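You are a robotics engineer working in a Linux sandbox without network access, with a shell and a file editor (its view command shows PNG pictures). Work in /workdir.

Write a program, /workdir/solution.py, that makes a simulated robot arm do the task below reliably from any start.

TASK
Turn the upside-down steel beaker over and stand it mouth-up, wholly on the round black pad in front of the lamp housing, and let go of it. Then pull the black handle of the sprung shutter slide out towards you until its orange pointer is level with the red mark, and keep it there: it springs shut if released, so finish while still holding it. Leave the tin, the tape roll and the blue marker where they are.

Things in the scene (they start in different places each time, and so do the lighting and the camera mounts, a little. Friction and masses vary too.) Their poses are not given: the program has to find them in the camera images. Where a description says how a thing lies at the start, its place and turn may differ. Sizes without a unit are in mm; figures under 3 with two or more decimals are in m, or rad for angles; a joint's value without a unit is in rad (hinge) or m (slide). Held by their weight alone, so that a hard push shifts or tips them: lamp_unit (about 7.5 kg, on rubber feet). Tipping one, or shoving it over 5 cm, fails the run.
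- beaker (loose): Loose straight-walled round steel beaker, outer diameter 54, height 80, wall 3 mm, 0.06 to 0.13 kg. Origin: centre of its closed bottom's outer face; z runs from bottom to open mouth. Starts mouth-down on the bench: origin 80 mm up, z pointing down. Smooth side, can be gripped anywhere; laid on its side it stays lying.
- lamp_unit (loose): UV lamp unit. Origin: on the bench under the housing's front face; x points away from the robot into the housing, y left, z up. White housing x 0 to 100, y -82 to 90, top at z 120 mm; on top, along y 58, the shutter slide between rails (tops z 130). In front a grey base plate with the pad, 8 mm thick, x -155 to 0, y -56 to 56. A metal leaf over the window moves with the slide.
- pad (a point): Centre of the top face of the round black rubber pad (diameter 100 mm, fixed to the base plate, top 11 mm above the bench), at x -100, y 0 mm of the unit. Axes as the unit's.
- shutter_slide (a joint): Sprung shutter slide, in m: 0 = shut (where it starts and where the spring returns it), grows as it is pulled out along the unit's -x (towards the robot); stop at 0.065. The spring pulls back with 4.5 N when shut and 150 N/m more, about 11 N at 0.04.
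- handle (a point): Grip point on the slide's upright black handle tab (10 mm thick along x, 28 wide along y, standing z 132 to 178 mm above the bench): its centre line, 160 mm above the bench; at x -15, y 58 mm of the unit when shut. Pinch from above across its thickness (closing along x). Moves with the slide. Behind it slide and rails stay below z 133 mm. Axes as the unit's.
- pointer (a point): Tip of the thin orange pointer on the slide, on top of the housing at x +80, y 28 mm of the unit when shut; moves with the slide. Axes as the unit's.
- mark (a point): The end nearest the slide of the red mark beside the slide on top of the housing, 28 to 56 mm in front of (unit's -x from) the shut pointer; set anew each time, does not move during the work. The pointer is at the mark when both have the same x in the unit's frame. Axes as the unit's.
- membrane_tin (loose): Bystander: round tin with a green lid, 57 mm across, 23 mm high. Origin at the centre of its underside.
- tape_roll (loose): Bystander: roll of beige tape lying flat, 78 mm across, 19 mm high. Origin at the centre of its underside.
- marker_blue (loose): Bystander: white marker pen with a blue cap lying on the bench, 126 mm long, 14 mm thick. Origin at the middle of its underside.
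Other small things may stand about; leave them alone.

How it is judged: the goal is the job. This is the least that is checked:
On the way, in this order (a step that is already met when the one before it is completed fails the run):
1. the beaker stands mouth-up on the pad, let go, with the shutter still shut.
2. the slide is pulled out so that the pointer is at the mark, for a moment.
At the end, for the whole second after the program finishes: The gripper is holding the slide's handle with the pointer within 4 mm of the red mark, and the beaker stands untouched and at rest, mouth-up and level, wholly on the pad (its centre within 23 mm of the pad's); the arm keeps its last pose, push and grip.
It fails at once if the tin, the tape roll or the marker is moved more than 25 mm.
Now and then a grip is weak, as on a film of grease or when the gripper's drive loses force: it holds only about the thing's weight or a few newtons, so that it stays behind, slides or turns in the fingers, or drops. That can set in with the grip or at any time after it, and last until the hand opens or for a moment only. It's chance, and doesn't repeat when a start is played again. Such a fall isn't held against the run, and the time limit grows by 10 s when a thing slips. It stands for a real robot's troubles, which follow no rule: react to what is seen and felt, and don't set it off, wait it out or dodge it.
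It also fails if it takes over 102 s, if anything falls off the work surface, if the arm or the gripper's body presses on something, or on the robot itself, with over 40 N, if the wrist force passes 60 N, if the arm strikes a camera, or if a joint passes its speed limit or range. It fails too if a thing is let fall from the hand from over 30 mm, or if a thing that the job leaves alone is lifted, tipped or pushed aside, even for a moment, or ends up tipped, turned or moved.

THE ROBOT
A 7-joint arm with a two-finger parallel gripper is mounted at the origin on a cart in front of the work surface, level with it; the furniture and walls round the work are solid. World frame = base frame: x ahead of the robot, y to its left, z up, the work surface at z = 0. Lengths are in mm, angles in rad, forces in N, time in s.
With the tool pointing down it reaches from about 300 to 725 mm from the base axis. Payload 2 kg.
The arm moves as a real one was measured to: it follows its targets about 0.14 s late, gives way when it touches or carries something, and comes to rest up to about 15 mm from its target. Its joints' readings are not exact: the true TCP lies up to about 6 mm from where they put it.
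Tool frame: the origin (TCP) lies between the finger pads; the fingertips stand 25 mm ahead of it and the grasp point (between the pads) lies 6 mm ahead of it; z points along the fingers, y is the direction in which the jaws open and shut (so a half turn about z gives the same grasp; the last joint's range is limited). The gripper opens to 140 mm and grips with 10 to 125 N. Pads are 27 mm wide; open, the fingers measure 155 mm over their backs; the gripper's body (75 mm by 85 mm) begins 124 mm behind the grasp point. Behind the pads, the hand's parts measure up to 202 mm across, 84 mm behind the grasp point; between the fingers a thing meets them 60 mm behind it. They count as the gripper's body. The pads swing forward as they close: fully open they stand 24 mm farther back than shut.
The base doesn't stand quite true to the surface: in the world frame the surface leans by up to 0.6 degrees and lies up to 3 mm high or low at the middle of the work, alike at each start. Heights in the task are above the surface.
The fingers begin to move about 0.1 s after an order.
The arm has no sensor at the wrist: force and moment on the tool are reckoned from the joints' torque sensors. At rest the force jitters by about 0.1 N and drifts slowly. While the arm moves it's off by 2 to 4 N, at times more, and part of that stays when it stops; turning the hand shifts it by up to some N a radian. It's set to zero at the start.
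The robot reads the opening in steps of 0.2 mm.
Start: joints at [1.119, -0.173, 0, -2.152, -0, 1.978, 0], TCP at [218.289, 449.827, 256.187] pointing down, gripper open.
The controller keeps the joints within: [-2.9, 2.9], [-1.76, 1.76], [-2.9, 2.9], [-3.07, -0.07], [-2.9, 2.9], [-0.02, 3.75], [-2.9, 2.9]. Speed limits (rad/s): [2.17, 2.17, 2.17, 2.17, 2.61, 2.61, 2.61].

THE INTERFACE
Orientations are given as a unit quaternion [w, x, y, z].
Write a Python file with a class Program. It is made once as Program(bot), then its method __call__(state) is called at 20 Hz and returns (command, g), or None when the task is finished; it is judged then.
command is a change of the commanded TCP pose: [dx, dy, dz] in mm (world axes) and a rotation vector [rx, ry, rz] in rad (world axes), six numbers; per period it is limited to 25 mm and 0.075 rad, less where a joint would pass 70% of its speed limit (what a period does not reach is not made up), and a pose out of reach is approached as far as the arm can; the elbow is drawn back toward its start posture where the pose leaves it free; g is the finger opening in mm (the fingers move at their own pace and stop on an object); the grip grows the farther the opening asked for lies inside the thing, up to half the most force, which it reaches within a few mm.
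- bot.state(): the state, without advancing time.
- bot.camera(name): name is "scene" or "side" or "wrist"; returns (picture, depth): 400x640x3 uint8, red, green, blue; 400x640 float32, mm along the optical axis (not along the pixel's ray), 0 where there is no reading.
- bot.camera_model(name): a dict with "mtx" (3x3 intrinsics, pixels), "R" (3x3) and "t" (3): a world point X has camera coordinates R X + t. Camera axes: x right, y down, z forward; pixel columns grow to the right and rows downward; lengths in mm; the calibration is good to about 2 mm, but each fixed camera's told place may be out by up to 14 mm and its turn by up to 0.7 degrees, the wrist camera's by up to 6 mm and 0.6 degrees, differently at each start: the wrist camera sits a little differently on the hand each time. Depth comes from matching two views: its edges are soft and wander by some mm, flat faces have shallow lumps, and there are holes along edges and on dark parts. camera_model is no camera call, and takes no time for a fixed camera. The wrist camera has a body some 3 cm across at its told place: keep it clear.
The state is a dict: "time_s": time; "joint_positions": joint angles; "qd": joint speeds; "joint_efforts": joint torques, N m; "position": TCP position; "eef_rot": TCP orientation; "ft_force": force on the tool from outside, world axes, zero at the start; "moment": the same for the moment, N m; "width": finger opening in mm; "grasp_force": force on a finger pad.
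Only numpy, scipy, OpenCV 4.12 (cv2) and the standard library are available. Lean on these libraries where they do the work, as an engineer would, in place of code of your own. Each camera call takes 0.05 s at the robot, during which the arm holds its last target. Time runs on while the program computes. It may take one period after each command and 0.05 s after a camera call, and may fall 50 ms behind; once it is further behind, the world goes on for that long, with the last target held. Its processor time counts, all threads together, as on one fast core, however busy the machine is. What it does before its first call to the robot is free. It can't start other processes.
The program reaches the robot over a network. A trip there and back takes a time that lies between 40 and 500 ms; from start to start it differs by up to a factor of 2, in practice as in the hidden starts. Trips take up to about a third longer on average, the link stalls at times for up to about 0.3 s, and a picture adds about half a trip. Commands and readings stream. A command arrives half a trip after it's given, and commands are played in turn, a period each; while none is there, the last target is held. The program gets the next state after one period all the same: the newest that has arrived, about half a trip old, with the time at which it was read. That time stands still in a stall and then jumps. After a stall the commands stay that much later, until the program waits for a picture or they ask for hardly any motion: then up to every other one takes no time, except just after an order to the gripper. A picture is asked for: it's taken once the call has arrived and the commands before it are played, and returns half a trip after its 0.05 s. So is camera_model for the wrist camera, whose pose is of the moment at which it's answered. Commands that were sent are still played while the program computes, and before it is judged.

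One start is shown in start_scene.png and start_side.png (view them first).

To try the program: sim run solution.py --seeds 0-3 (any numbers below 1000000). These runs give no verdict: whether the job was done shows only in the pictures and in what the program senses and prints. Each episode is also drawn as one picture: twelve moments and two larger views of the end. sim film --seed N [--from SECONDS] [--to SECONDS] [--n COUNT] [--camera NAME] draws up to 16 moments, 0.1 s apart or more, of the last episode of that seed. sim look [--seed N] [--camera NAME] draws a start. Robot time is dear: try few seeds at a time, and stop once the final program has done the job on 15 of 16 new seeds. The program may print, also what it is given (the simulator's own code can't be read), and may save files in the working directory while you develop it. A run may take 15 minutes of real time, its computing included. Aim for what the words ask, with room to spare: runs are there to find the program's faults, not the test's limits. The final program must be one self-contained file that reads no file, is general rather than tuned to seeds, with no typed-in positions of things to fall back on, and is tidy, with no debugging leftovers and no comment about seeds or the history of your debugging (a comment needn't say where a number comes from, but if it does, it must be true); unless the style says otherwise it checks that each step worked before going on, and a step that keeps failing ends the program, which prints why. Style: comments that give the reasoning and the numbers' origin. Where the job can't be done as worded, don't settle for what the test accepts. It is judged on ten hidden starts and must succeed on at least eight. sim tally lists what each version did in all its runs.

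View /workdir/start_scene.png

View /workdir/start_side.png

```bash
cd /workdir; ls -la; sim --help; sim run --help; sim look --help; sim film --help; nproc; python3 -V; python3 -c "import matplotlib"
```

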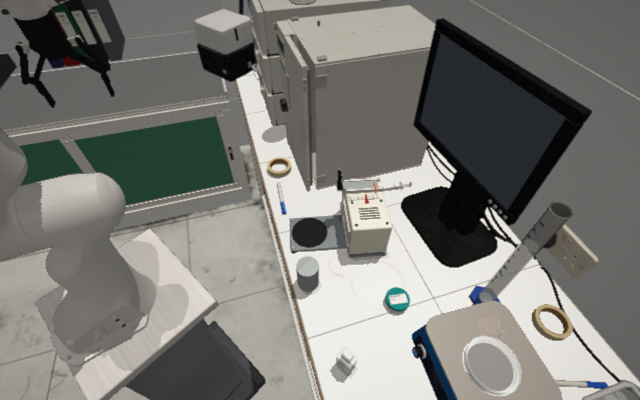

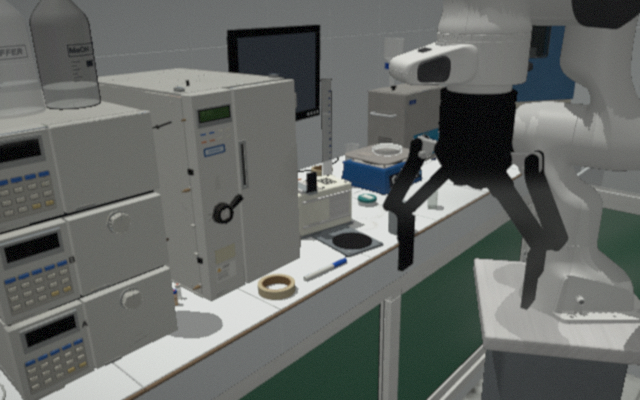

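```text
total 728
drwxr-xr-x  3 agent agent   4096 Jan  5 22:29 .
drwxr-xr-x 23 root  root    4096 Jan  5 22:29 ..
drwxr-xr-x  2 agent agent   4096 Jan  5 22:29 pics
-rw-r--r--  1 agent agent 337330 Jan  1  1970 start_scene.png
-rw-r--r--  1 agent agent 391807 Jan  1  1970 start_side.png
usage: sim [-h] {run,look,film,tally} ...

positional arguments:
  {run,look,film,tally}

options:
  -h, --help            show this help message and exit
usage: sim run [-h] [--seeds SEEDS] [--film] program

positional arguments:
  program

options:
  -h, --help     show this help message and exit
  --seeds SEEDS
  --film
usage: sim look [-h] [--seed SEED] [--camera CAMERA]

options:
  -h, --help       show this help message and exit
  --seed SEED
  --camera CAMERA
usage: sim film [-h] [--seed SEED] [--from START] [--to STOP] [--n N]
                [--camera CAMERA]

options:
  -h, --help       show this help message and exit
  --seed SEED
  --from START
  --to STOP
  --n N
  --camera CAMERA
4
Python 3.13.15
Traceback (most recent call last):
  File "<string>", line 1, in <module>
    import matplotlib
ModuleNotFoundError: No module named 'matplotlib'
```

```bash
cd /workdir; mkdir -p data; cat > probe0.py <<'E'
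import numpy as np, pickle, time, os
class Program:
    def __init__(s,bot):
        s.bot=bot
    def __call__(s,st):
        d={'st':st}
        for n in ('scene','side','wrist'):
            d[n]=s.bot.camera(n)+(s.bot.camera_model(n),)
            print(n,d[n][2], s.bot.state()['time_s'])
        print(st)
        pickle.dump(d,open('data/p0_%d.pkl'%time.time_ns(),'wb'))
        return None
E
sim run probe0.py --seeds 0-5; ls data pics
```

```text
seed 0: ran (2.02 s)
  peaks (forces smoothed over 0.04 s; joint_speed as a share of its limit): {'wrist_N': 0.04, 'joint_speed': 0.0}
  printed:
    scene {'mtx': array([[332.28434407,   0.        , 322.13522317],
           [  0.        , 332.28434407, 193.31483943],
           [  0.        ,   0.        ,   1.        ]]), 'R': array([[ 0.65820805, -0.75239043, -0.02589994],
           [-0.57853829, -0.48350551, -0.65689868],
           [ 0.48172152,  0.4473601 , -0.75353389]]), 't': array([-472.91620081,  253.27757904,  832.72673403])} 0.1417
    side {'mtx': array([[536.26247327,   0.        , 322.65135633],
           [  0.        , 536.26247327, 199.99799643],
           [  0.        ,   0.        ,   1.        ]]), 'R': array([[-0.97949134, -0.20135231, -0.00734607],
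           [-0.05849824,  0.31907918, -0.94592094],
           [ 0.19280734, -0.92609164, -0.32431405]]), 't': array([ 439.19277065,  196.91585804, 1081.58000624])} 0.3833
    wrist {'mtx': array([[287.52906097,   0.        , 320.43841419],
           [  0.        , 287.52906097, 200.61795553],
           [  0.        ,   0.        ,   1.        ]]), 'R': array([[-8.98910289e-01,  4.38131777e-01,  9.15324354e-04],
           [ 4.25494243e-01,  8.72480021e-01,  2.40277470e-01],
           [ 1.04474593e-01,  2.16377355e-01, -9.70703817e-01]]), 't': array([ -20.96675356, -515.87093506,  339.18430679])} 0.675
    {'time_s': 0.0, 'joint_positions': array([ 1.11899732e+00, -1.72487853e-01, -7.94404000e-04, -2.15109457e+00,
            8.57911091e-09,  1.97830639e+00,  5.15117715e-06]), 'qd': array([-1.12715080e-03, -2.60223046e-04, -1.27755320e-03,  3.22887565e-04,
            7.54068425e-04,  2.06460643e-03, -3.59433975e-05]), 'joint_efforts': array([  0.12975994, -25.70678694,   0.03016459,  23.94331859,
             0.64264726,   2.59414585,  -0.03213487]), 'position': array([218.70917187, 449.81791806, 256.01796719]), 'eef_rot': array([ 2.18710075e-05,  8.47730285e-01,  5.30427503e-01, -1.63485426e-04]), 'ft_force': array([0., 0., 0.]), 'moment': array([-0.00230075, -0.00148821, -0.00346069]), 'grasp_force': 0.0, 'width': 140.056}
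seed 1: ran (1.99 s)
  peaks (forces smoothed over 0.04 s; joint_speed as a share of its limit): {'wrist_N': 0.04, 'joint_speed': 0.0}
  printed:
    scene {'mtx': array([[332.28434407,   0.        , 322.13522317],
           [  0.        , 332.28434407, 193.31483943],
           [  0.        ,   0.        ,   1.        ]]), 'R': array([[ 0.66731201, -0.74477688, -0.00144122],
           [-0.55418635, -0.49525032, -0.66903259],
           [ 0.49756624,  0.44725219, -0.74323167]]), 't': array([-485.62823511,  271.98160874,  800.89562029])} 0.1417
    side {'mtx': array([[536.26247327,   0.        , 322.65135633],
           [  0.        , 536.26247327, 199.99799643],
           [  0.        ,   0.        ,   1.        ]]), 'R': array([[-0.98332417, -0.18183189, -0.00327878],
           [-0.05869179,  0.33435902, -0.94061646],
           [ 0.17213036, -0.92473846, -0.33945534]]), 't': array([ 436.21271371,  200.71717   , 1102.27263969])} 0.3583
    wrist {'mtx': array([[287.52906097,   0.        , 320.43841419],
           [  0.        , 287.52906097, 200.61795553],
           [  0.        ,   0.        ,   1.        ]]), 'R': array([[-8.98910183e-01,  4.38131996e-01,  9.15097381e-04],
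           [ 4.25494394e-01,  8.72479915e-01,  2.40277586e-01],
           [ 1.04474894e-01,  2.16377338e-01, -9.70703788e-01]]), 't': array([ -20.95653373, -515.87000228,  339.18465632])} 0.6417
    {'time_s': 0.0, 'joint_positions': array([ 1.11900069e+00, -1.72484768e-01, -7.99097695e-04, -2.15109792e+00,
            9.59333240e-07,  1.97831529e+00, -1.50127143e-06]), 'qd': array([-0.00095775,  0.00017   ,  0.00093265,  0.00132507,  0.00089949,
            0.00118527,  0.00029595]), 'joint_efforts': array([  0.13034763, -25.70241394,   0.03226685,  23.94852415,
             0.64654267,   2.59582539,  -0.03220334]), 'position': array([218.71003145, 449.81896279, 256.01562165]), 'eef_rot': array([ 2.05056572e-05,  8.47728955e-01,  5.30429630e-01, -1.62884306e-04]), 'ft_force': array([0., 0., 0.]), 'moment': array([ 0.00341504, -0.00781346,  0.00231169]), 'grasp_force': 0.0, 'width': 140.056}
seed 2: ran (2.11 s)
  peaks (forces smoothed over 0.04 s; joint_speed as a share of its limit): {'wrist_N': 0.04, 'joint_speed': 0.0}
  printed:
    scene {'mtx': array([[332.28434407,   0.        , 322.13522317],
           [  0.        , 332.28434407, 193.31483943],
           [  0.        ,   0.        ,   1.        ]]), 'R': array([[ 6.70777031e-01, -7.41659021e-01,  2.64549619e-04],
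           [-5.57676265e-01, -5.04613001e-01, -6.59062139e-01],
           [ 4.88932876e-01,  4.41936212e-01, -7.52088444e-01]]), 't': array([-478.16821034,  240.487322  ,  829.19547594])} 0.2333
    side {'mtx': array([[536.26247327,   0.        , 322.65135633],
           [  0.        , 536.26247327, 199.99799643],
           [  0.        ,   0.        ,   1.        ]]), 'R': array([[-0.97908633, -0.20159045, -0.02740891],
           [-0.04236058,  0.33377404, -0.94170084],
           [ 0.19898628, -0.92084536, -0.33533308]]), 't': array([ 476.16332548,  194.89321402, 1086.43519948])} 0.4333
    wrist {'mtx': array([[287.52906097,   0.        , 320.43841419],
           [  0.        , 287.52906097, 200.61795553],
           [  0.        ,   0.        ,   1.        ]]), 'R': array([[-8.98910159e-01,  4.38132045e-01,  9.15164740e-04],
           [ 4.25494476e-01,  8.72479924e-01,  2.40277408e-01],
           [ 1.04474769e-01,  2.16377201e-01, -9.70703832e-01]]), 't': array([ -20.94392508, -515.87457834,  339.18326444])} 0.7583
    {'time_s': 0.0, 'joint_positions': array([ 1.11900522e+00, -1.72484653e-01, -7.96933047e-04, -2.15109489e+00,
           -2.70241076e-06,  1.97831799e+00,  7.41731385e-07]), 'qd': array([ 7.53464453e-04,  6.32214822e-04,  3.76110875e-04, -5.21668080e-04,
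            7.56477417e-04,  5.94166710e-04, -6.21493203e-05]), 'joint_efforts': array([  0.12968105, -25.70642785,   0.02573106,  23.94327089,
             0.64384529,   2.59444264,  -0.03686496]), 'position': array([218.70884601, 449.82186652, 256.01723796]), 'eef_rot': array([ 2.05978332e-05,  8.47727398e-01,  5.30432118e-01, -1.59511290e-04]), 'ft_force': array([0., 0., 0.]), 'moment': array([ 0.00086007,  0.00448703, -0.0024438 ]), 'grasp_force': 0.0, 'width': 140.056}
seed 3: ran (2.14 s)
  peaks (forces smoothed over 0.04 s; joint_speed as a share of its limit): {'wrist_N': 0.04, 'joint_speed': 0.0}
  printed:
    scene {'mtx': array([[332.28434407,   0.        , 322.13522317],
           [  0.        , 332.28434407, 193.31483943],
           [  0.        ,   0.        ,   1.        ]]), 'R': array([[ 0.7063006 , -0.70747946,  0.02474425],
           [-0.51809631, -0.54042035, -0.6629646 ],
           [ 0.48240613,  0.45543239, -0.74824171]]), 't': array([-477.72506782,  236.87042382,  826.157859  ])} 0.175
    side {'mtx': array([[536.26247327,   0.        , 322.65135633],
           [  0.        , 536.26247327, 199.99799643],
           [  0.        ,   0.        ,   1.        ]]), 'R': array([[-0.97421728, -0.22397199,  0.02715227],
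           [-0.09937795,  0.31796097, -0.94288114],
           [ 0.2025456 , -0.92126944, -0.33202095]]), 't': array([ 442.68403257,  221.89676215, 1089.68168134])} 0.4083
    wrist {'mtx': array([[287.52906097,   0.        , 320.43841419],
           [  0.        , 287.52906097, 200.61795553],
           [  0.        ,   0.        ,   1.        ]]), 'R': array([[-8.98910091e-01,  4.38132185e-01,  9.15196384e-04],
           [ 4.25494617e-01,  8.72479851e-01,  2.40277423e-01],
           [ 1.04474782e-01,  2.16377211e-01, -9.70703828e-01]]), 't': array([ -20.960211  , -515.86956245,  339.18478399])} 0.7833
    {'time_s': 0.0, 'joint_positions': array([ 1.11900195e+00, -1.72485259e-01, -8.00294636e-04, -2.15109527e+00,
            5.48913802e-06,  1.97831352e+00,  1.80301588e-06]), 'qd': array([ 0.00014876,  0.00086085, -0.00054675, -0.00025194,  0.00019523,
           -0.00039894, -0.00021322]), 'joint_efforts': array([  0.13412078, -25.70456043,   0.02801416,  23.93927724,
             0.6437316 ,   2.59698083,  -0.03129068]), 'position': array([218.70913245, 449.81998685, 256.01696673]), 'eef_rot': array([ 1.82925414e-05,  8.47730285e-01,  5.30427505e-01, -1.63460869e-04]), 'ft_force': array([0., 0., 0.]), 'moment': array([-0.00227286, -0.00315969, -0.00483171]), 'grasp_force': 0.0, 'width': 140.056}
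seed 4: ran (2.11 s)
  peaks (forces smoothed over 0.04 s; joint_speed as a share of its limit): {'wrist_N': 0.04, 'joint_speed': 0.0}
  printed:
    scene {'mtx': array([[332.28434407,   0.        , 322.13522317],
           [  0.        , 332.28434407, 193.31483943],
           [  0.        ,   0.        ,   1.        ]]), 'R': array([[ 0.66299229, -0.74861616,  0.00388109],
           [-0.57556104, -0.513032  , -0.63681054],
           [ 0.47871778,  0.41996668, -0.77101056]]), 't': array([-480.22115446,  255.11279692,  831.34348964])} 0.1833
    side {'mtx': array([[536.26247327,   0.        , 322.65135633],
           [  0.        , 536.26247327, 199.99799643],
           [  0.        ,   0.        ,   1.        ]]), 'R': array([[-0.97417343, -0.22378648,  0.03009548],
           [-0.10161942,  0.31548204, -0.94347473],
           [ 0.2016423 , -0.9221663 , -0.33007528]]), 't': array([ 446.94232463,  232.64236156, 1088.10561244])} 0.4083
    wrist {'mtx': array([[287.52906097,   0.        , 320.43841419],
           [  0.        , 287.52906097, 200.61795553],
           [  0.        ,   0.        ,   1.        ]]), 'R': array([[-8.98910169e-01,  4.38132024e-01,  9.15090376e-04],
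           [ 4.25494425e-01,  8.72479911e-01,  2.40277548e-01],
           [ 1.04474890e-01,  2.16377297e-01, -9.70703798e-01]]), 't': array([ -20.95624006, -515.86929284,  339.18492341])} 0.7583
    {'time_s': 0.0, 'joint_positions': array([ 1.11900148e+00, -1.72484627e-01, -7.97883448e-04, -2.15109257e+00,
            1.66140588e-06,  1.97831329e+00, -5.50063009e-06]), 'qd': array([-3.03631963e-04, -2.94883949e-04, -8.49973678e-04,  5.96102863e-04,
            6.39530895e-04,  7.38697852e-05, -2.16225399e-04]), 'joint_efforts': array([  0.13125037, -25.70996694,   0.02641612,  23.94407285,
             0.64174227,   2.6001996 ,  -0.03792432]), 'position': array([218.70963622, 449.82081235, 256.01790727]), 'eef_rot': array([ 1.94698386e-05,  8.47727441e-01,  5.30432050e-01, -1.61640155e-04]), 'ft_force': array([0., 0., 0.]), 'moment': array([ 0.0089745 , -0.00644586,  0.00963759]), 'grasp_force': 0.0, 'width': 140.056}
seed 5: ran (2.23 s)
  peaks (forces smoothed over 0.04 s; joint_speed as a share of its limit): {'wrist_N': 0.04, 'joint_speed': 0.0}
  printed:
    scene {'mtx': array([[332.28434407,   0.        , 322.13522317],
           [  0.        , 332.28434407, 193.31483943],
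           [  0.        ,   0.        ,   1.        ]]), 'R': array([[ 0.64853411, -0.76116866, -0.00507679],
           [-0.56172396, -0.47408017, -0.67802226],
           [ 0.51368249,  0.44257231, -0.73502384]]), 't': array([-476.03039283,  294.5647361 ,  791.93082776])} 0.1167
    side {'mtx': array([[536.26247327,   0.        , 322.65135633],
           [  0.        , 536.26247327, 199.99799643],
           [  0.        ,   0.        ,   1.        ]]), 'R': array([[-0.98266995, -0.18410031, -0.02160675],
           [-0.04293039,  0.33943024, -0.93965105],
           [ 0.18032403, -0.92243926, -0.34145139]]), 't': array([ 452.93174159,  185.95951688, 1084.331778  ])} 0.5167
    wrist {'mtx': array([[287.52906097,   0.        , 320.43841419],
           [  0.        , 287.52906097, 200.61795553],
           [  0.        ,   0.        ,   1.        ]]), 'R': array([[-8.98910065e-01,  4.38132238e-01,  9.15033016e-04],
           [ 4.25494622e-01,  8.72479821e-01,  2.40277523e-01],
           [ 1.04474981e-01,  2.16377225e-01, -9.70703804e-01]]), 't': array([ -20.95046337, -515.8747998 ,  339.18310835])} 0.8667
    {'time_s': 0.0, 'joint_positions': array([ 1.11900221e+00, -1.72488196e-01, -7.98758589e-04, -2.15110040e+00,
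            2.30076424e-06,  1.97830906e+00, -6.52000972e-06]), 'qd': array([-5.36897540e-04, -8.07340939e-04,  3.41444742e-05,  3.04828506e-04,
            7.05860813e-04, -1.15516131e-03, -8.87886790e-04]), 'joint_efforts': array([  0.13307434, -25.71102907,   0.03042404,  23.93726437,
             0.64095315,   2.59335661,  -0.03035032]), 'position': array([218.70767353, 449.81703513, 256.01561526]), 'eef_rot': array([ 2.14081970e-05,  8.47727273e-01,  5.30432317e-01, -1.65435731e-04]), 'ft_force': array([0., 0., 0.]), 'moment': array([-0.00075845,  0.00203013,  0.00325431]), 'grasp_force': 0.0, 'width': 140.056}
6 run
data:
p0_1799188176304612342.pkl
p0_1799188176355852799.pkl
p0_1799188176358609309.pkl
p0_1799188176456270933.pkl
p0_1799188181193969471.pkl
p0_1799188181222246119.pkl

pics:
```

```bash
cd /workdir; cat > viz.py <<'E'
import numpy as np, pickle, glob, cv2
def cloud(im,dep,m):
    K=m['mtx'];v,u=np.mgrid[:400,:640]
    P=np.stack([(u-K[0,2])/K[0,0]*dep,(v-K[1,2])/K[1,1]*dep,dep],-1)
    return (P-m['t'])@m['R']
def top(views,x0=100,x1=1000,y0=-600,y1=600,s=1.0,zmax=900,rad=1):
    H,W=int((x1-x0)*s),int((y1-y0)*s)
    col=np.zeros((H,W,3),np.uint8);hz=np.zeros((H,W,3),np.uint8)
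    P=np.concatenate([cloud(*v)[v[1]>0] for v in views]);C=np.concatenate([v[0][v[1]>0] for v in views])
    k=(P[:,2]>-40)&(P[:,2]<zmax);P=P[k];C=C[k];o=np.argsort(P[:,2]);P=P[o];C=C[o]
    r=((x1-P[:,0])*s).astype(int);c=((y1-P[:,1])*s).astype(int)
    k=(r>=0)&(r<H-rad)&(c>=0)&(c<W-rad)
    cm=cv2.applyColorMap(np.clip(P[k,2]/450*255+10,0,255).astype(np.uint8)[:,None],cv2.COLORMAP_TURBO)[:,0]
    for a in range(rad+1):
      for b in range(rad+1):
        col[r[k]+a,c[k]+b]=C[k][:,::-1];hz[r[k]+a,c[k]+b]=cm
    for im in(col,hz):
        for x in range(x0,x1,100): cv2.line(im,(0,int((x1-x)*s)),(W,int((x1-x)*s)),(90,90,200),1);cv2.putText(im,str(x),(0,int((x1-x)*s)),0,.4,(0,255,255))
        for y in range(y0,y1,100): cv2.line(im,(int((y1-y)*s),0),(int((y1-y)*s),H),(90,90,200),1);cv2.putText(im,str(y),(int((y1-y)*s),12),0,.4,(0,255,255))
    return col,hz
E
python3 - <<'E'
from viz import *
from scipy.spatial.transform import Rotation as Ro
D=[pickle.load(open(f,'rb')) for f in sorted(glob.glob('data/p0*'))]
d=D[0]
c,h=top([d[n] for n in('scene','side','wrist')],rad=2)
cv2.imwrite('pics/a.png',np.vstack([c,h]))
cv2.imwrite('pics/b.png',np.vstack([np.hstack([cv2.resize(d['scene'][0][120:400,220:520,::-1],None,fx=2,fy=2,interpolation=cv2.INTER_CUBIC) for d in D[i:i+3]]) for i in (0,3)]))
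for n in('scene','side','wrist'):
    m=d[n][2];print(n,-m['R'].T@m['t'])
R=Ro.from_quat(d['st']['eef_rot'],scalar_first=True).as_matrix()
print(R, R.T@(-m['R'].T@m['t']-d['st']['position']),R.T@m['R'].T)
cv2.imwrite('pics/c.png',d['wrist'][0][...,::-1])
E
```

View /workdir/pics/a.png

View /workdir/pics/b.png

View /workdir/pics/c.png

```text
scene [  76.29542911 -585.18802331  776.51565193]
side [ 250.9843682  1031.51968516  564.40045374]
wrist [165.22547149 385.87607072 453.21900695]
[[ 4.37288763e-01  8.99321118e-01 -2.54409869e-04]
 [ 8.99321104e-01 -4.37288815e-01 -2.07563803e-04]
 [-2.97917102e-04 -1.38030846e-04 -9.99999946e-01]] [ -80.95213965  -20.16550287 -197.17649544] [[ 9.37755808e-04  9.70631935e-01  2.40567593e-01]
 [-9.99999258e-01  1.09722029e-03 -5.28923879e-04]
 [-7.77346053e-04 -2.40566918e-01  9.70632244e-01]]
```

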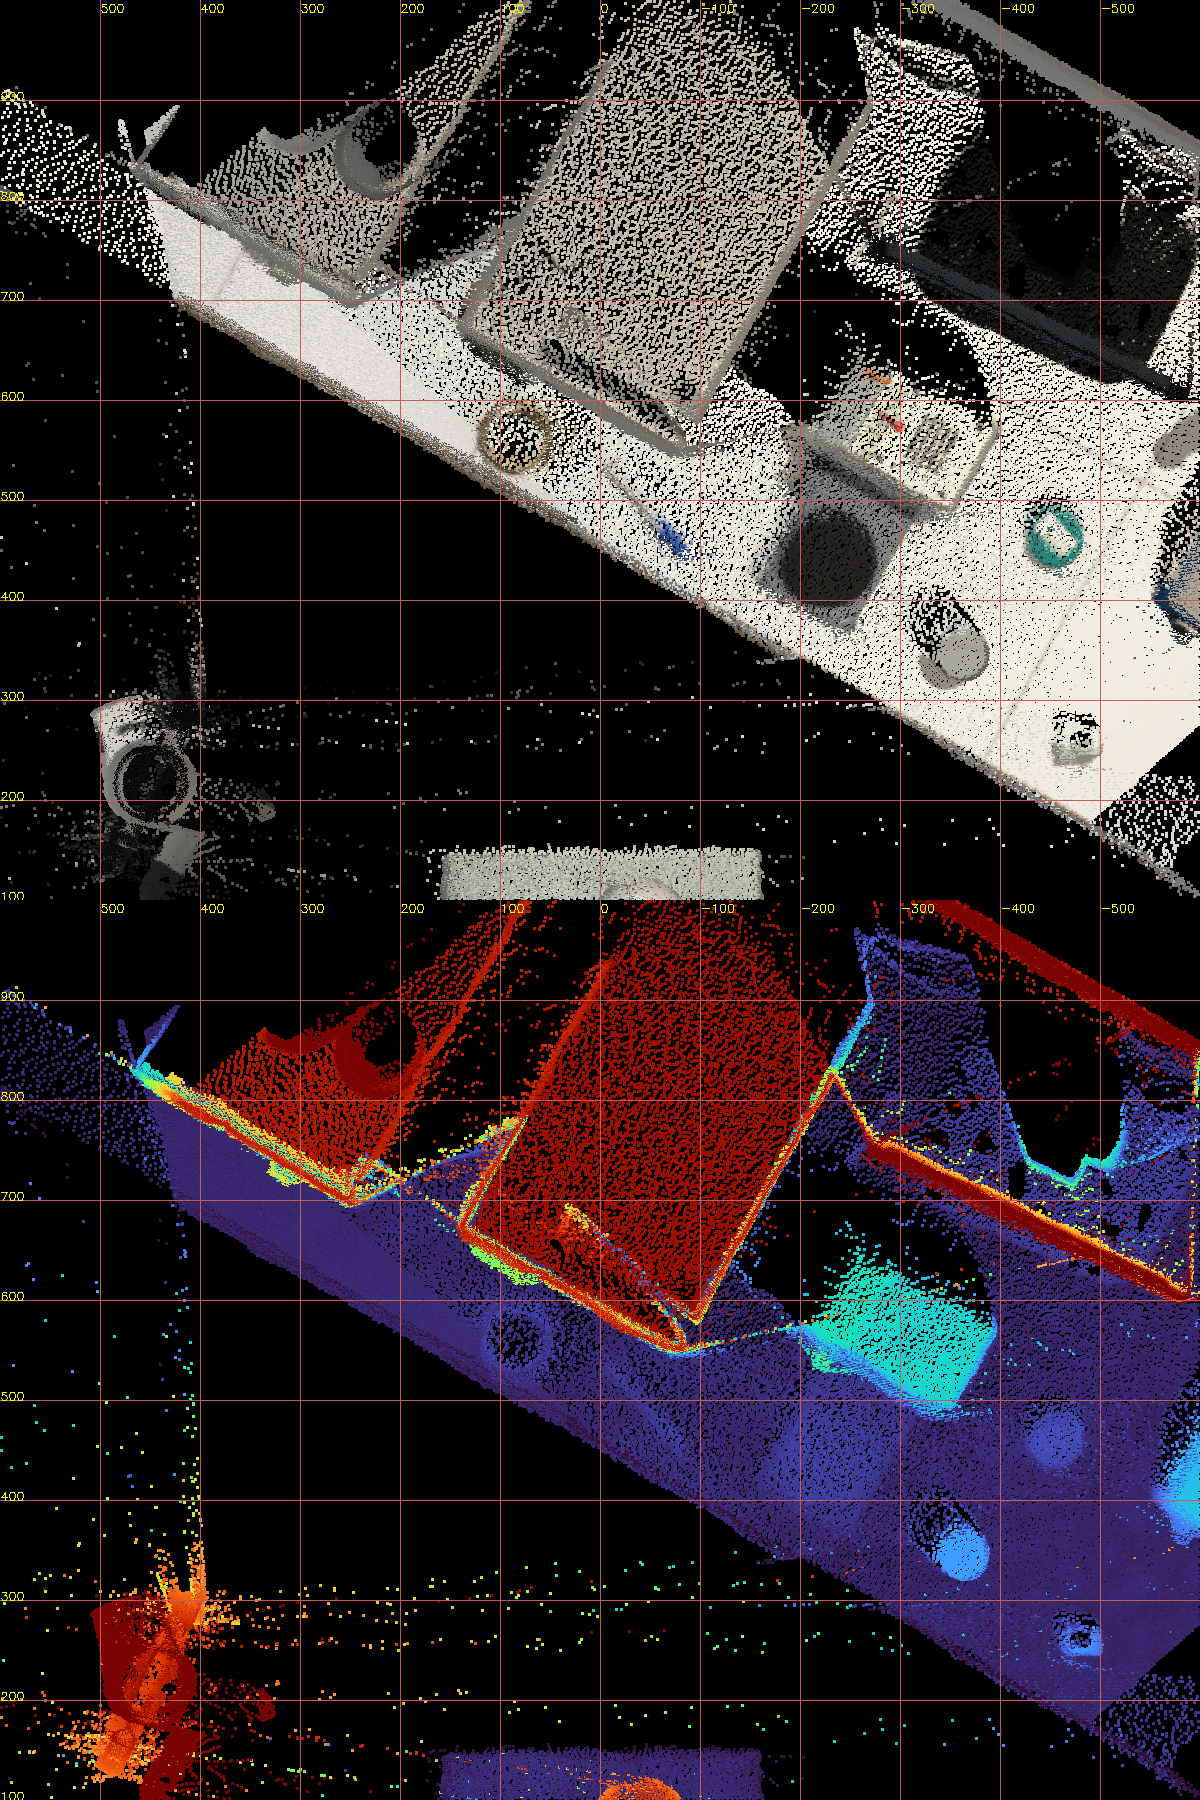

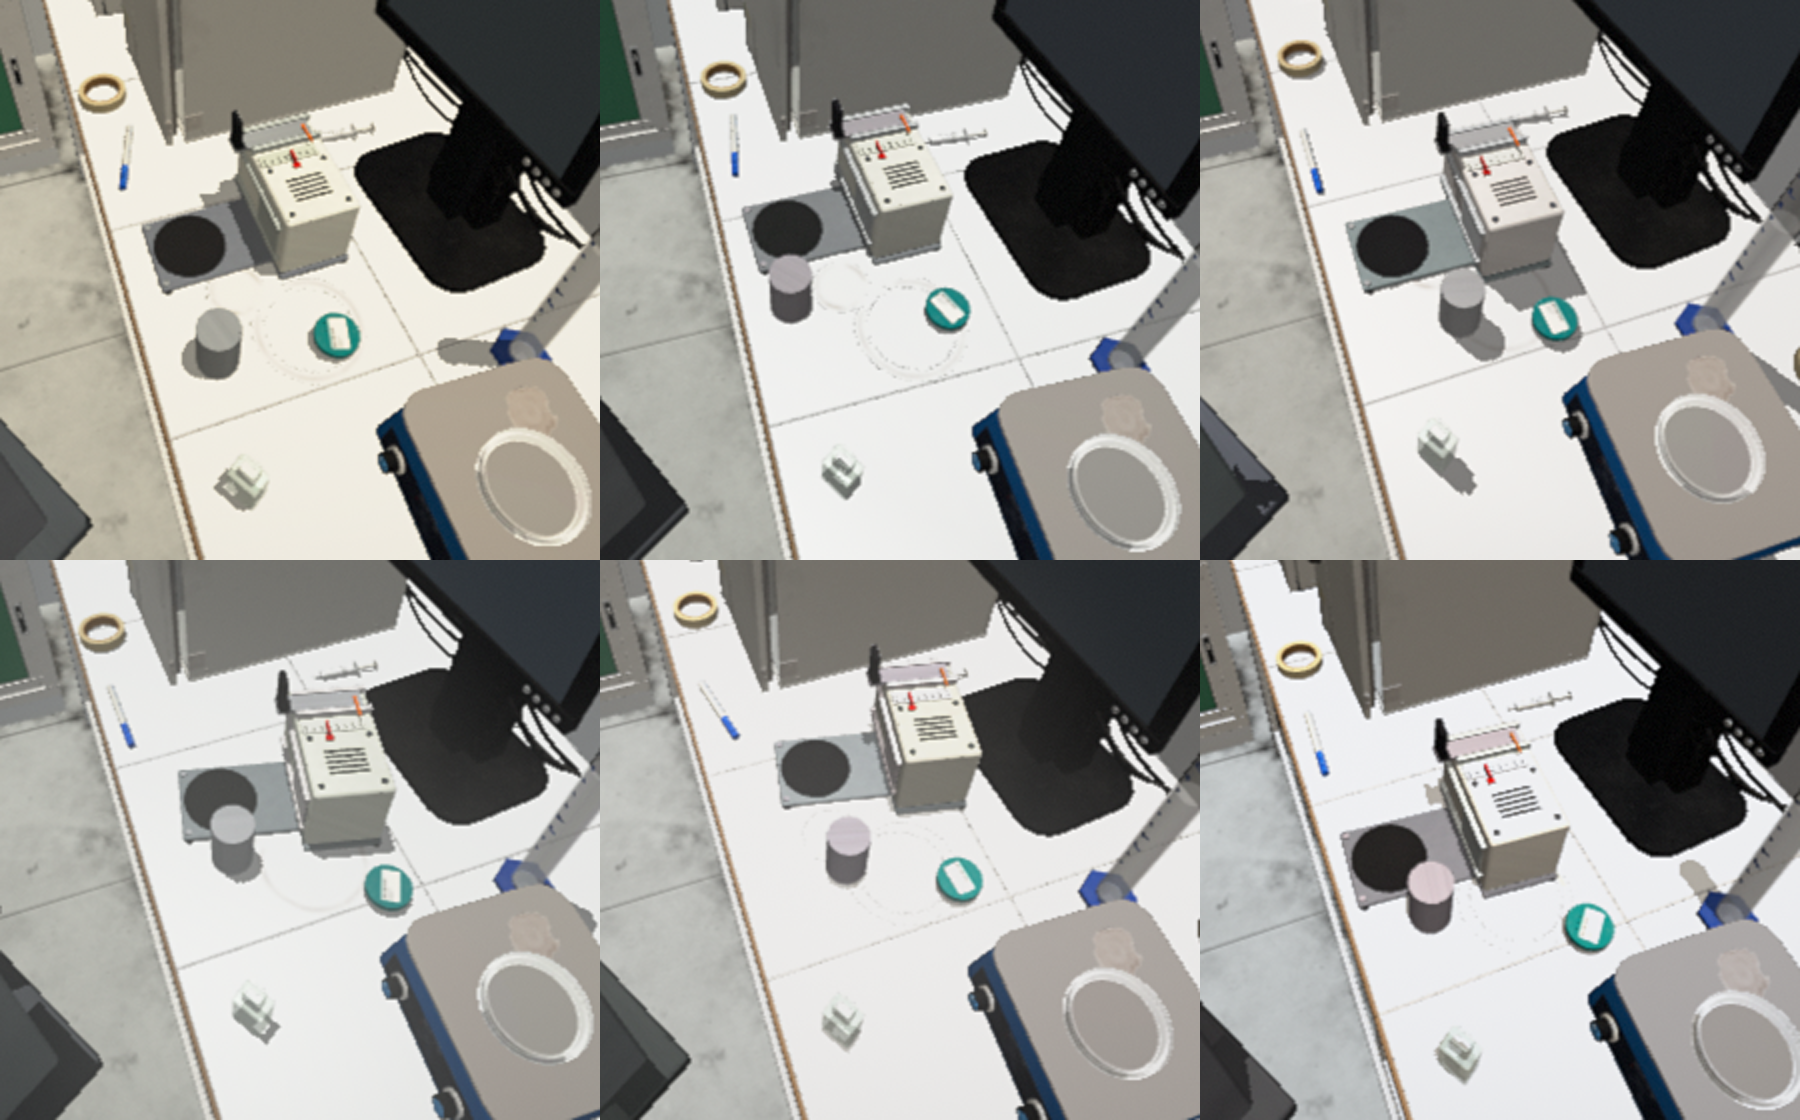

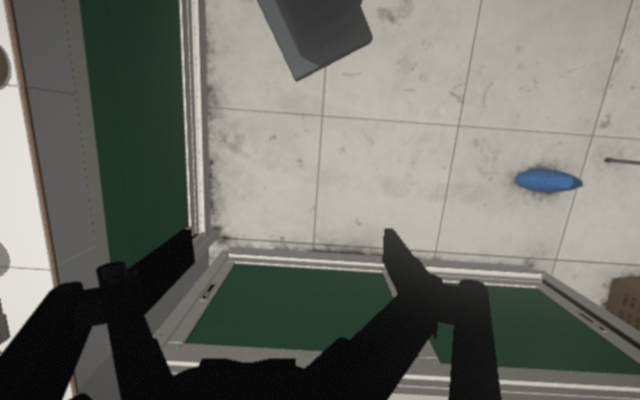

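```bash
cd /workdir; cat > probe1.py <<'E'
import numpy as np, pickle, time
from scipy.spatial.transform import Rotation as Ro
def down(yaw): return Ro.from_euler('z',yaw)*Ro.from_euler('x',np.pi)
class Program:
    def __init__(s,bot):
        s.bot=bot; s.g=140; s.log=[]; s.views=[]; s.gen=s.run()
    def __call__(s,st):
        s.st=st
        c=next(s.gen,None)
        if c is None:
            pickle.dump((s.log,s.views),open('data/p1_%d.pkl'%time.time_ns(),'wb')); return None
        s.log.append((st,s.p.copy(),s.R.as_matrix(),s.g))
        return c,s.g
    def wait(s,T):
        for i in range(int(T*20)): yield np.zeros(6)
    def move(s,p,R,T):
        p0=s.p.copy();R0=s.R;dp=np.array(p)-p0;rv=(R*R0.inv()).as_rotvec();n=int(T*20);a=0
        for i in range(1,n+1):
            b=.5-.5*np.cos(np.pi*i/n)
            s.p=p0+b*dp;s.R=Ro.from_rotvec(b*rv)*R0
            yield np.r_[dp,rv]*(b-a); a=b
    def snap(s,n):
        im,d=s.bot.camera(n);s.views.append((n,(im,d,s.bot.camera_model(n)),s.bot.state()))
    def rep(s):
        st=s.st;print(round(st['time_s'],2),(st['position']-s.p).round(1),(Ro.from_quat(st['eef_rot'],scalar_first=True)*s.R.inv()).as_rotvec().round(3),st['joint_positions'].round(2),st['ft_force'].round(1),st['width'])
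    def run(s):
        s.p=s.st['position'].copy();s.R=Ro.from_quat(s.st['eef_rot'],scalar_first=True)
        s.snap('scene');s.snap('side');s.snap('wrist')
        for g in (90,54,0):
            s.g=g;yield from s.wait(1.2);s.snap('side');s.snap('wrist')
        s.g=140
        yield from s.move([390,50,270],down(.1),2)
        yield from s.move([430,-330,230],down(-.55),2)
        yield from s.wait(1);s.rep();s.snap('wrist');s.snap('scene')
        yield from s.move([400,-390,130],down(-.55),1.5)
        yield from s.wait(1);s.rep();s.snap('wrist')
        for k in range(3):
            yield from s.move(s.p+[2,2,2],s.R,.2)
            yield from s.wait(.8);s.rep()
        yield from s.move([400,-330,240],down(-1),1.5)
        yield from s.move([520,-260,240],down(-.55+np.pi/2),3)
        yield from s.wait(1);s.rep();s.snap('wrist');s.snap('scene');s.snap('side')
        s.g=10
        yield from s.move([480,-210,220],down(-.55+np.pi/2),1)
        yield from s.wait(1);s.rep();s.snap('wrist')
        yield from s.move([370,-330,200],down(-.7)*Ro.from_euler('y',.7),3)
        yield from s.wait(1);s.rep();s.snap('wrist');s.snap('scene');s.snap('side')
        yield from s.move([370,-330,200],down(-.7)*Ro.from_euler('y',-.5),2)
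        yield from s.wait(1);s.rep();s.snap('wrist');s.snap('scene');s.snap('side')
E
sim run probe1.py --seeds 0-1; ls pics
```

```text
seed 0: ran (36.35 s)
  peaks (forces smoothed over 0.04 s; joint_speed as a share of its limit): {'wrist_N': 1.44, 'joint_speed': 0.5}
  printed:
    10.86 [-4.7  3.3 -2.1] [-0.012  0.008 -0.005] [-0.27 -0.05 -0.38 -2.08 -0.04  2.04 -0.07] [ 3.6 -5.7  0.3] 140.056
    13.91 [-1.1  2.  -0.5] [-0.003  0.015 -0.004] [-0.58  0.13 -0.19 -2.13  0.02  2.25 -0.22] [ 3.  -6.4  0.4] 140.056
    15.26 [-0.4  3.  -3.1] [0.003 0.011 0.   ] [-0.63  0.13 -0.14 -2.13  0.02  2.25 -0.22] [ 2.7 -6.7 -0.4] 140.056
    16.27 [ 0.   3.7 -5.4] [0.007 0.008 0.005] [-0.66  0.13 -0.1  -2.13  0.02  2.25 -0.22] [ 3.4 -6.  -0.7] 140.056
    17.26 [ 0.4  3.9 -7.3] [0.009 0.005 0.01 ] [-0.68  0.13 -0.07 -2.13  0.02  2.25 -0.22] [ 3.4 -5.8 -1. ] 140.056
    22.77 [-1.7  5.3 -2.8] [ 0.009 -0.013 -0.016] [-0.53  0.06  0.06 -1.93  0.01  2.   -1.47] [-0.1  0.6 -0.7] 140.056
    25.64 [ 3.8 -1.2 -3.9] [0.013 0.011 0.015] [-0.47 -0.05  0.06 -2.11  0.01  2.05 -1.46] [-0.   0.2 -1.2] 10.004000000000001
    30.15 [ 4.9  1.4 -5.2] [0.007 0.014 0.023] [-0.67 -0.46  0.06 -2.96  0.48  3.18 -0.42] [ 2.7 -6.   2. ] 10.004000000000001
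    34.04 [-0.8  2.1 -4.3] [ 0.    -0.012  0.006] [-0.88  0.35  0.18 -1.63 -0.05  1.49  0.01] [ 2.9 -5.9 -2.7] 10.004000000000001
seed 1: ran (35.43 s, 0.08 s of it while the program computed)
  peaks (forces smoothed over 0.04 s; joint_speed as a share of its limit): {'wrist_N': 1.13, 'joint_speed': 0.5}
  printed:
    10.73 [-4.4  3.1 -2.2] [-0.012  0.008 -0.005] [-0.27 -0.05 -0.37 -2.08 -0.04  2.04 -0.07] [-4.6  1.2 -0.3] 140.056
    13.76 [-1.1  2.  -0.4] [-0.003  0.015 -0.004] [-0.58  0.13 -0.19 -2.13  0.02  2.25 -0.22] [-4.6  2.   0.8] 140.056
    15.07 [-0.4  3.  -3. ] [0.003 0.011 0.   ] [-0.63  0.13 -0.14 -2.13  0.02  2.25 -0.22] [-4.9  2.3 -0.2] 140.056
    16.07 [-0.   3.7 -5.3] [0.006 0.008 0.005] [-0.66  0.13 -0.1  -2.13  0.02  2.25 -0.22] [-5.4  1.4 -0.6] 140.056
    17.08 [ 0.4  3.9 -7.3] [0.009 0.005 0.01 ] [-0.68  0.13 -0.07 -2.13  0.02  2.25 -0.22] [-6.   1.2  0.2] 140.056
    22.58 [-1.7  5.3 -2.8] [ 0.009 -0.013 -0.016] [-0.52  0.06  0.06 -1.93  0.01  2.   -1.47] [-0.3  0.3  0.5] 140.056
    25.33 [ 3.8 -1.1 -3.8] [0.013 0.011 0.015] [-0.47 -0.05  0.05 -2.11  0.01  2.05 -1.46] [ 0.9  0.9 -0.2] 10.004000000000001
    29.62 [ 4.9  1.3 -5.3] [0.007 0.015 0.023] [-0.67 -0.46  0.06 -2.96  0.48  3.18 -0.42] [-4.7  3.9 -2.9] 10.004000000000001
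    33.32 [-1.2  1.6 -4.5] [-0.002 -0.009  0.006] [-0.87  0.35  0.17 -1.63 -0.05  1.49  0.01] [-4.8  1.3  1. ] 10.004000000000001
seed 0 drawn, picture: /workdir/pics/film_8_0.png
seed 1 drawn, picture: /workdir/pics/film_8_1.png
2 run
a.png
b.png
c.png
film_8_0.png
film_8_1.png
```

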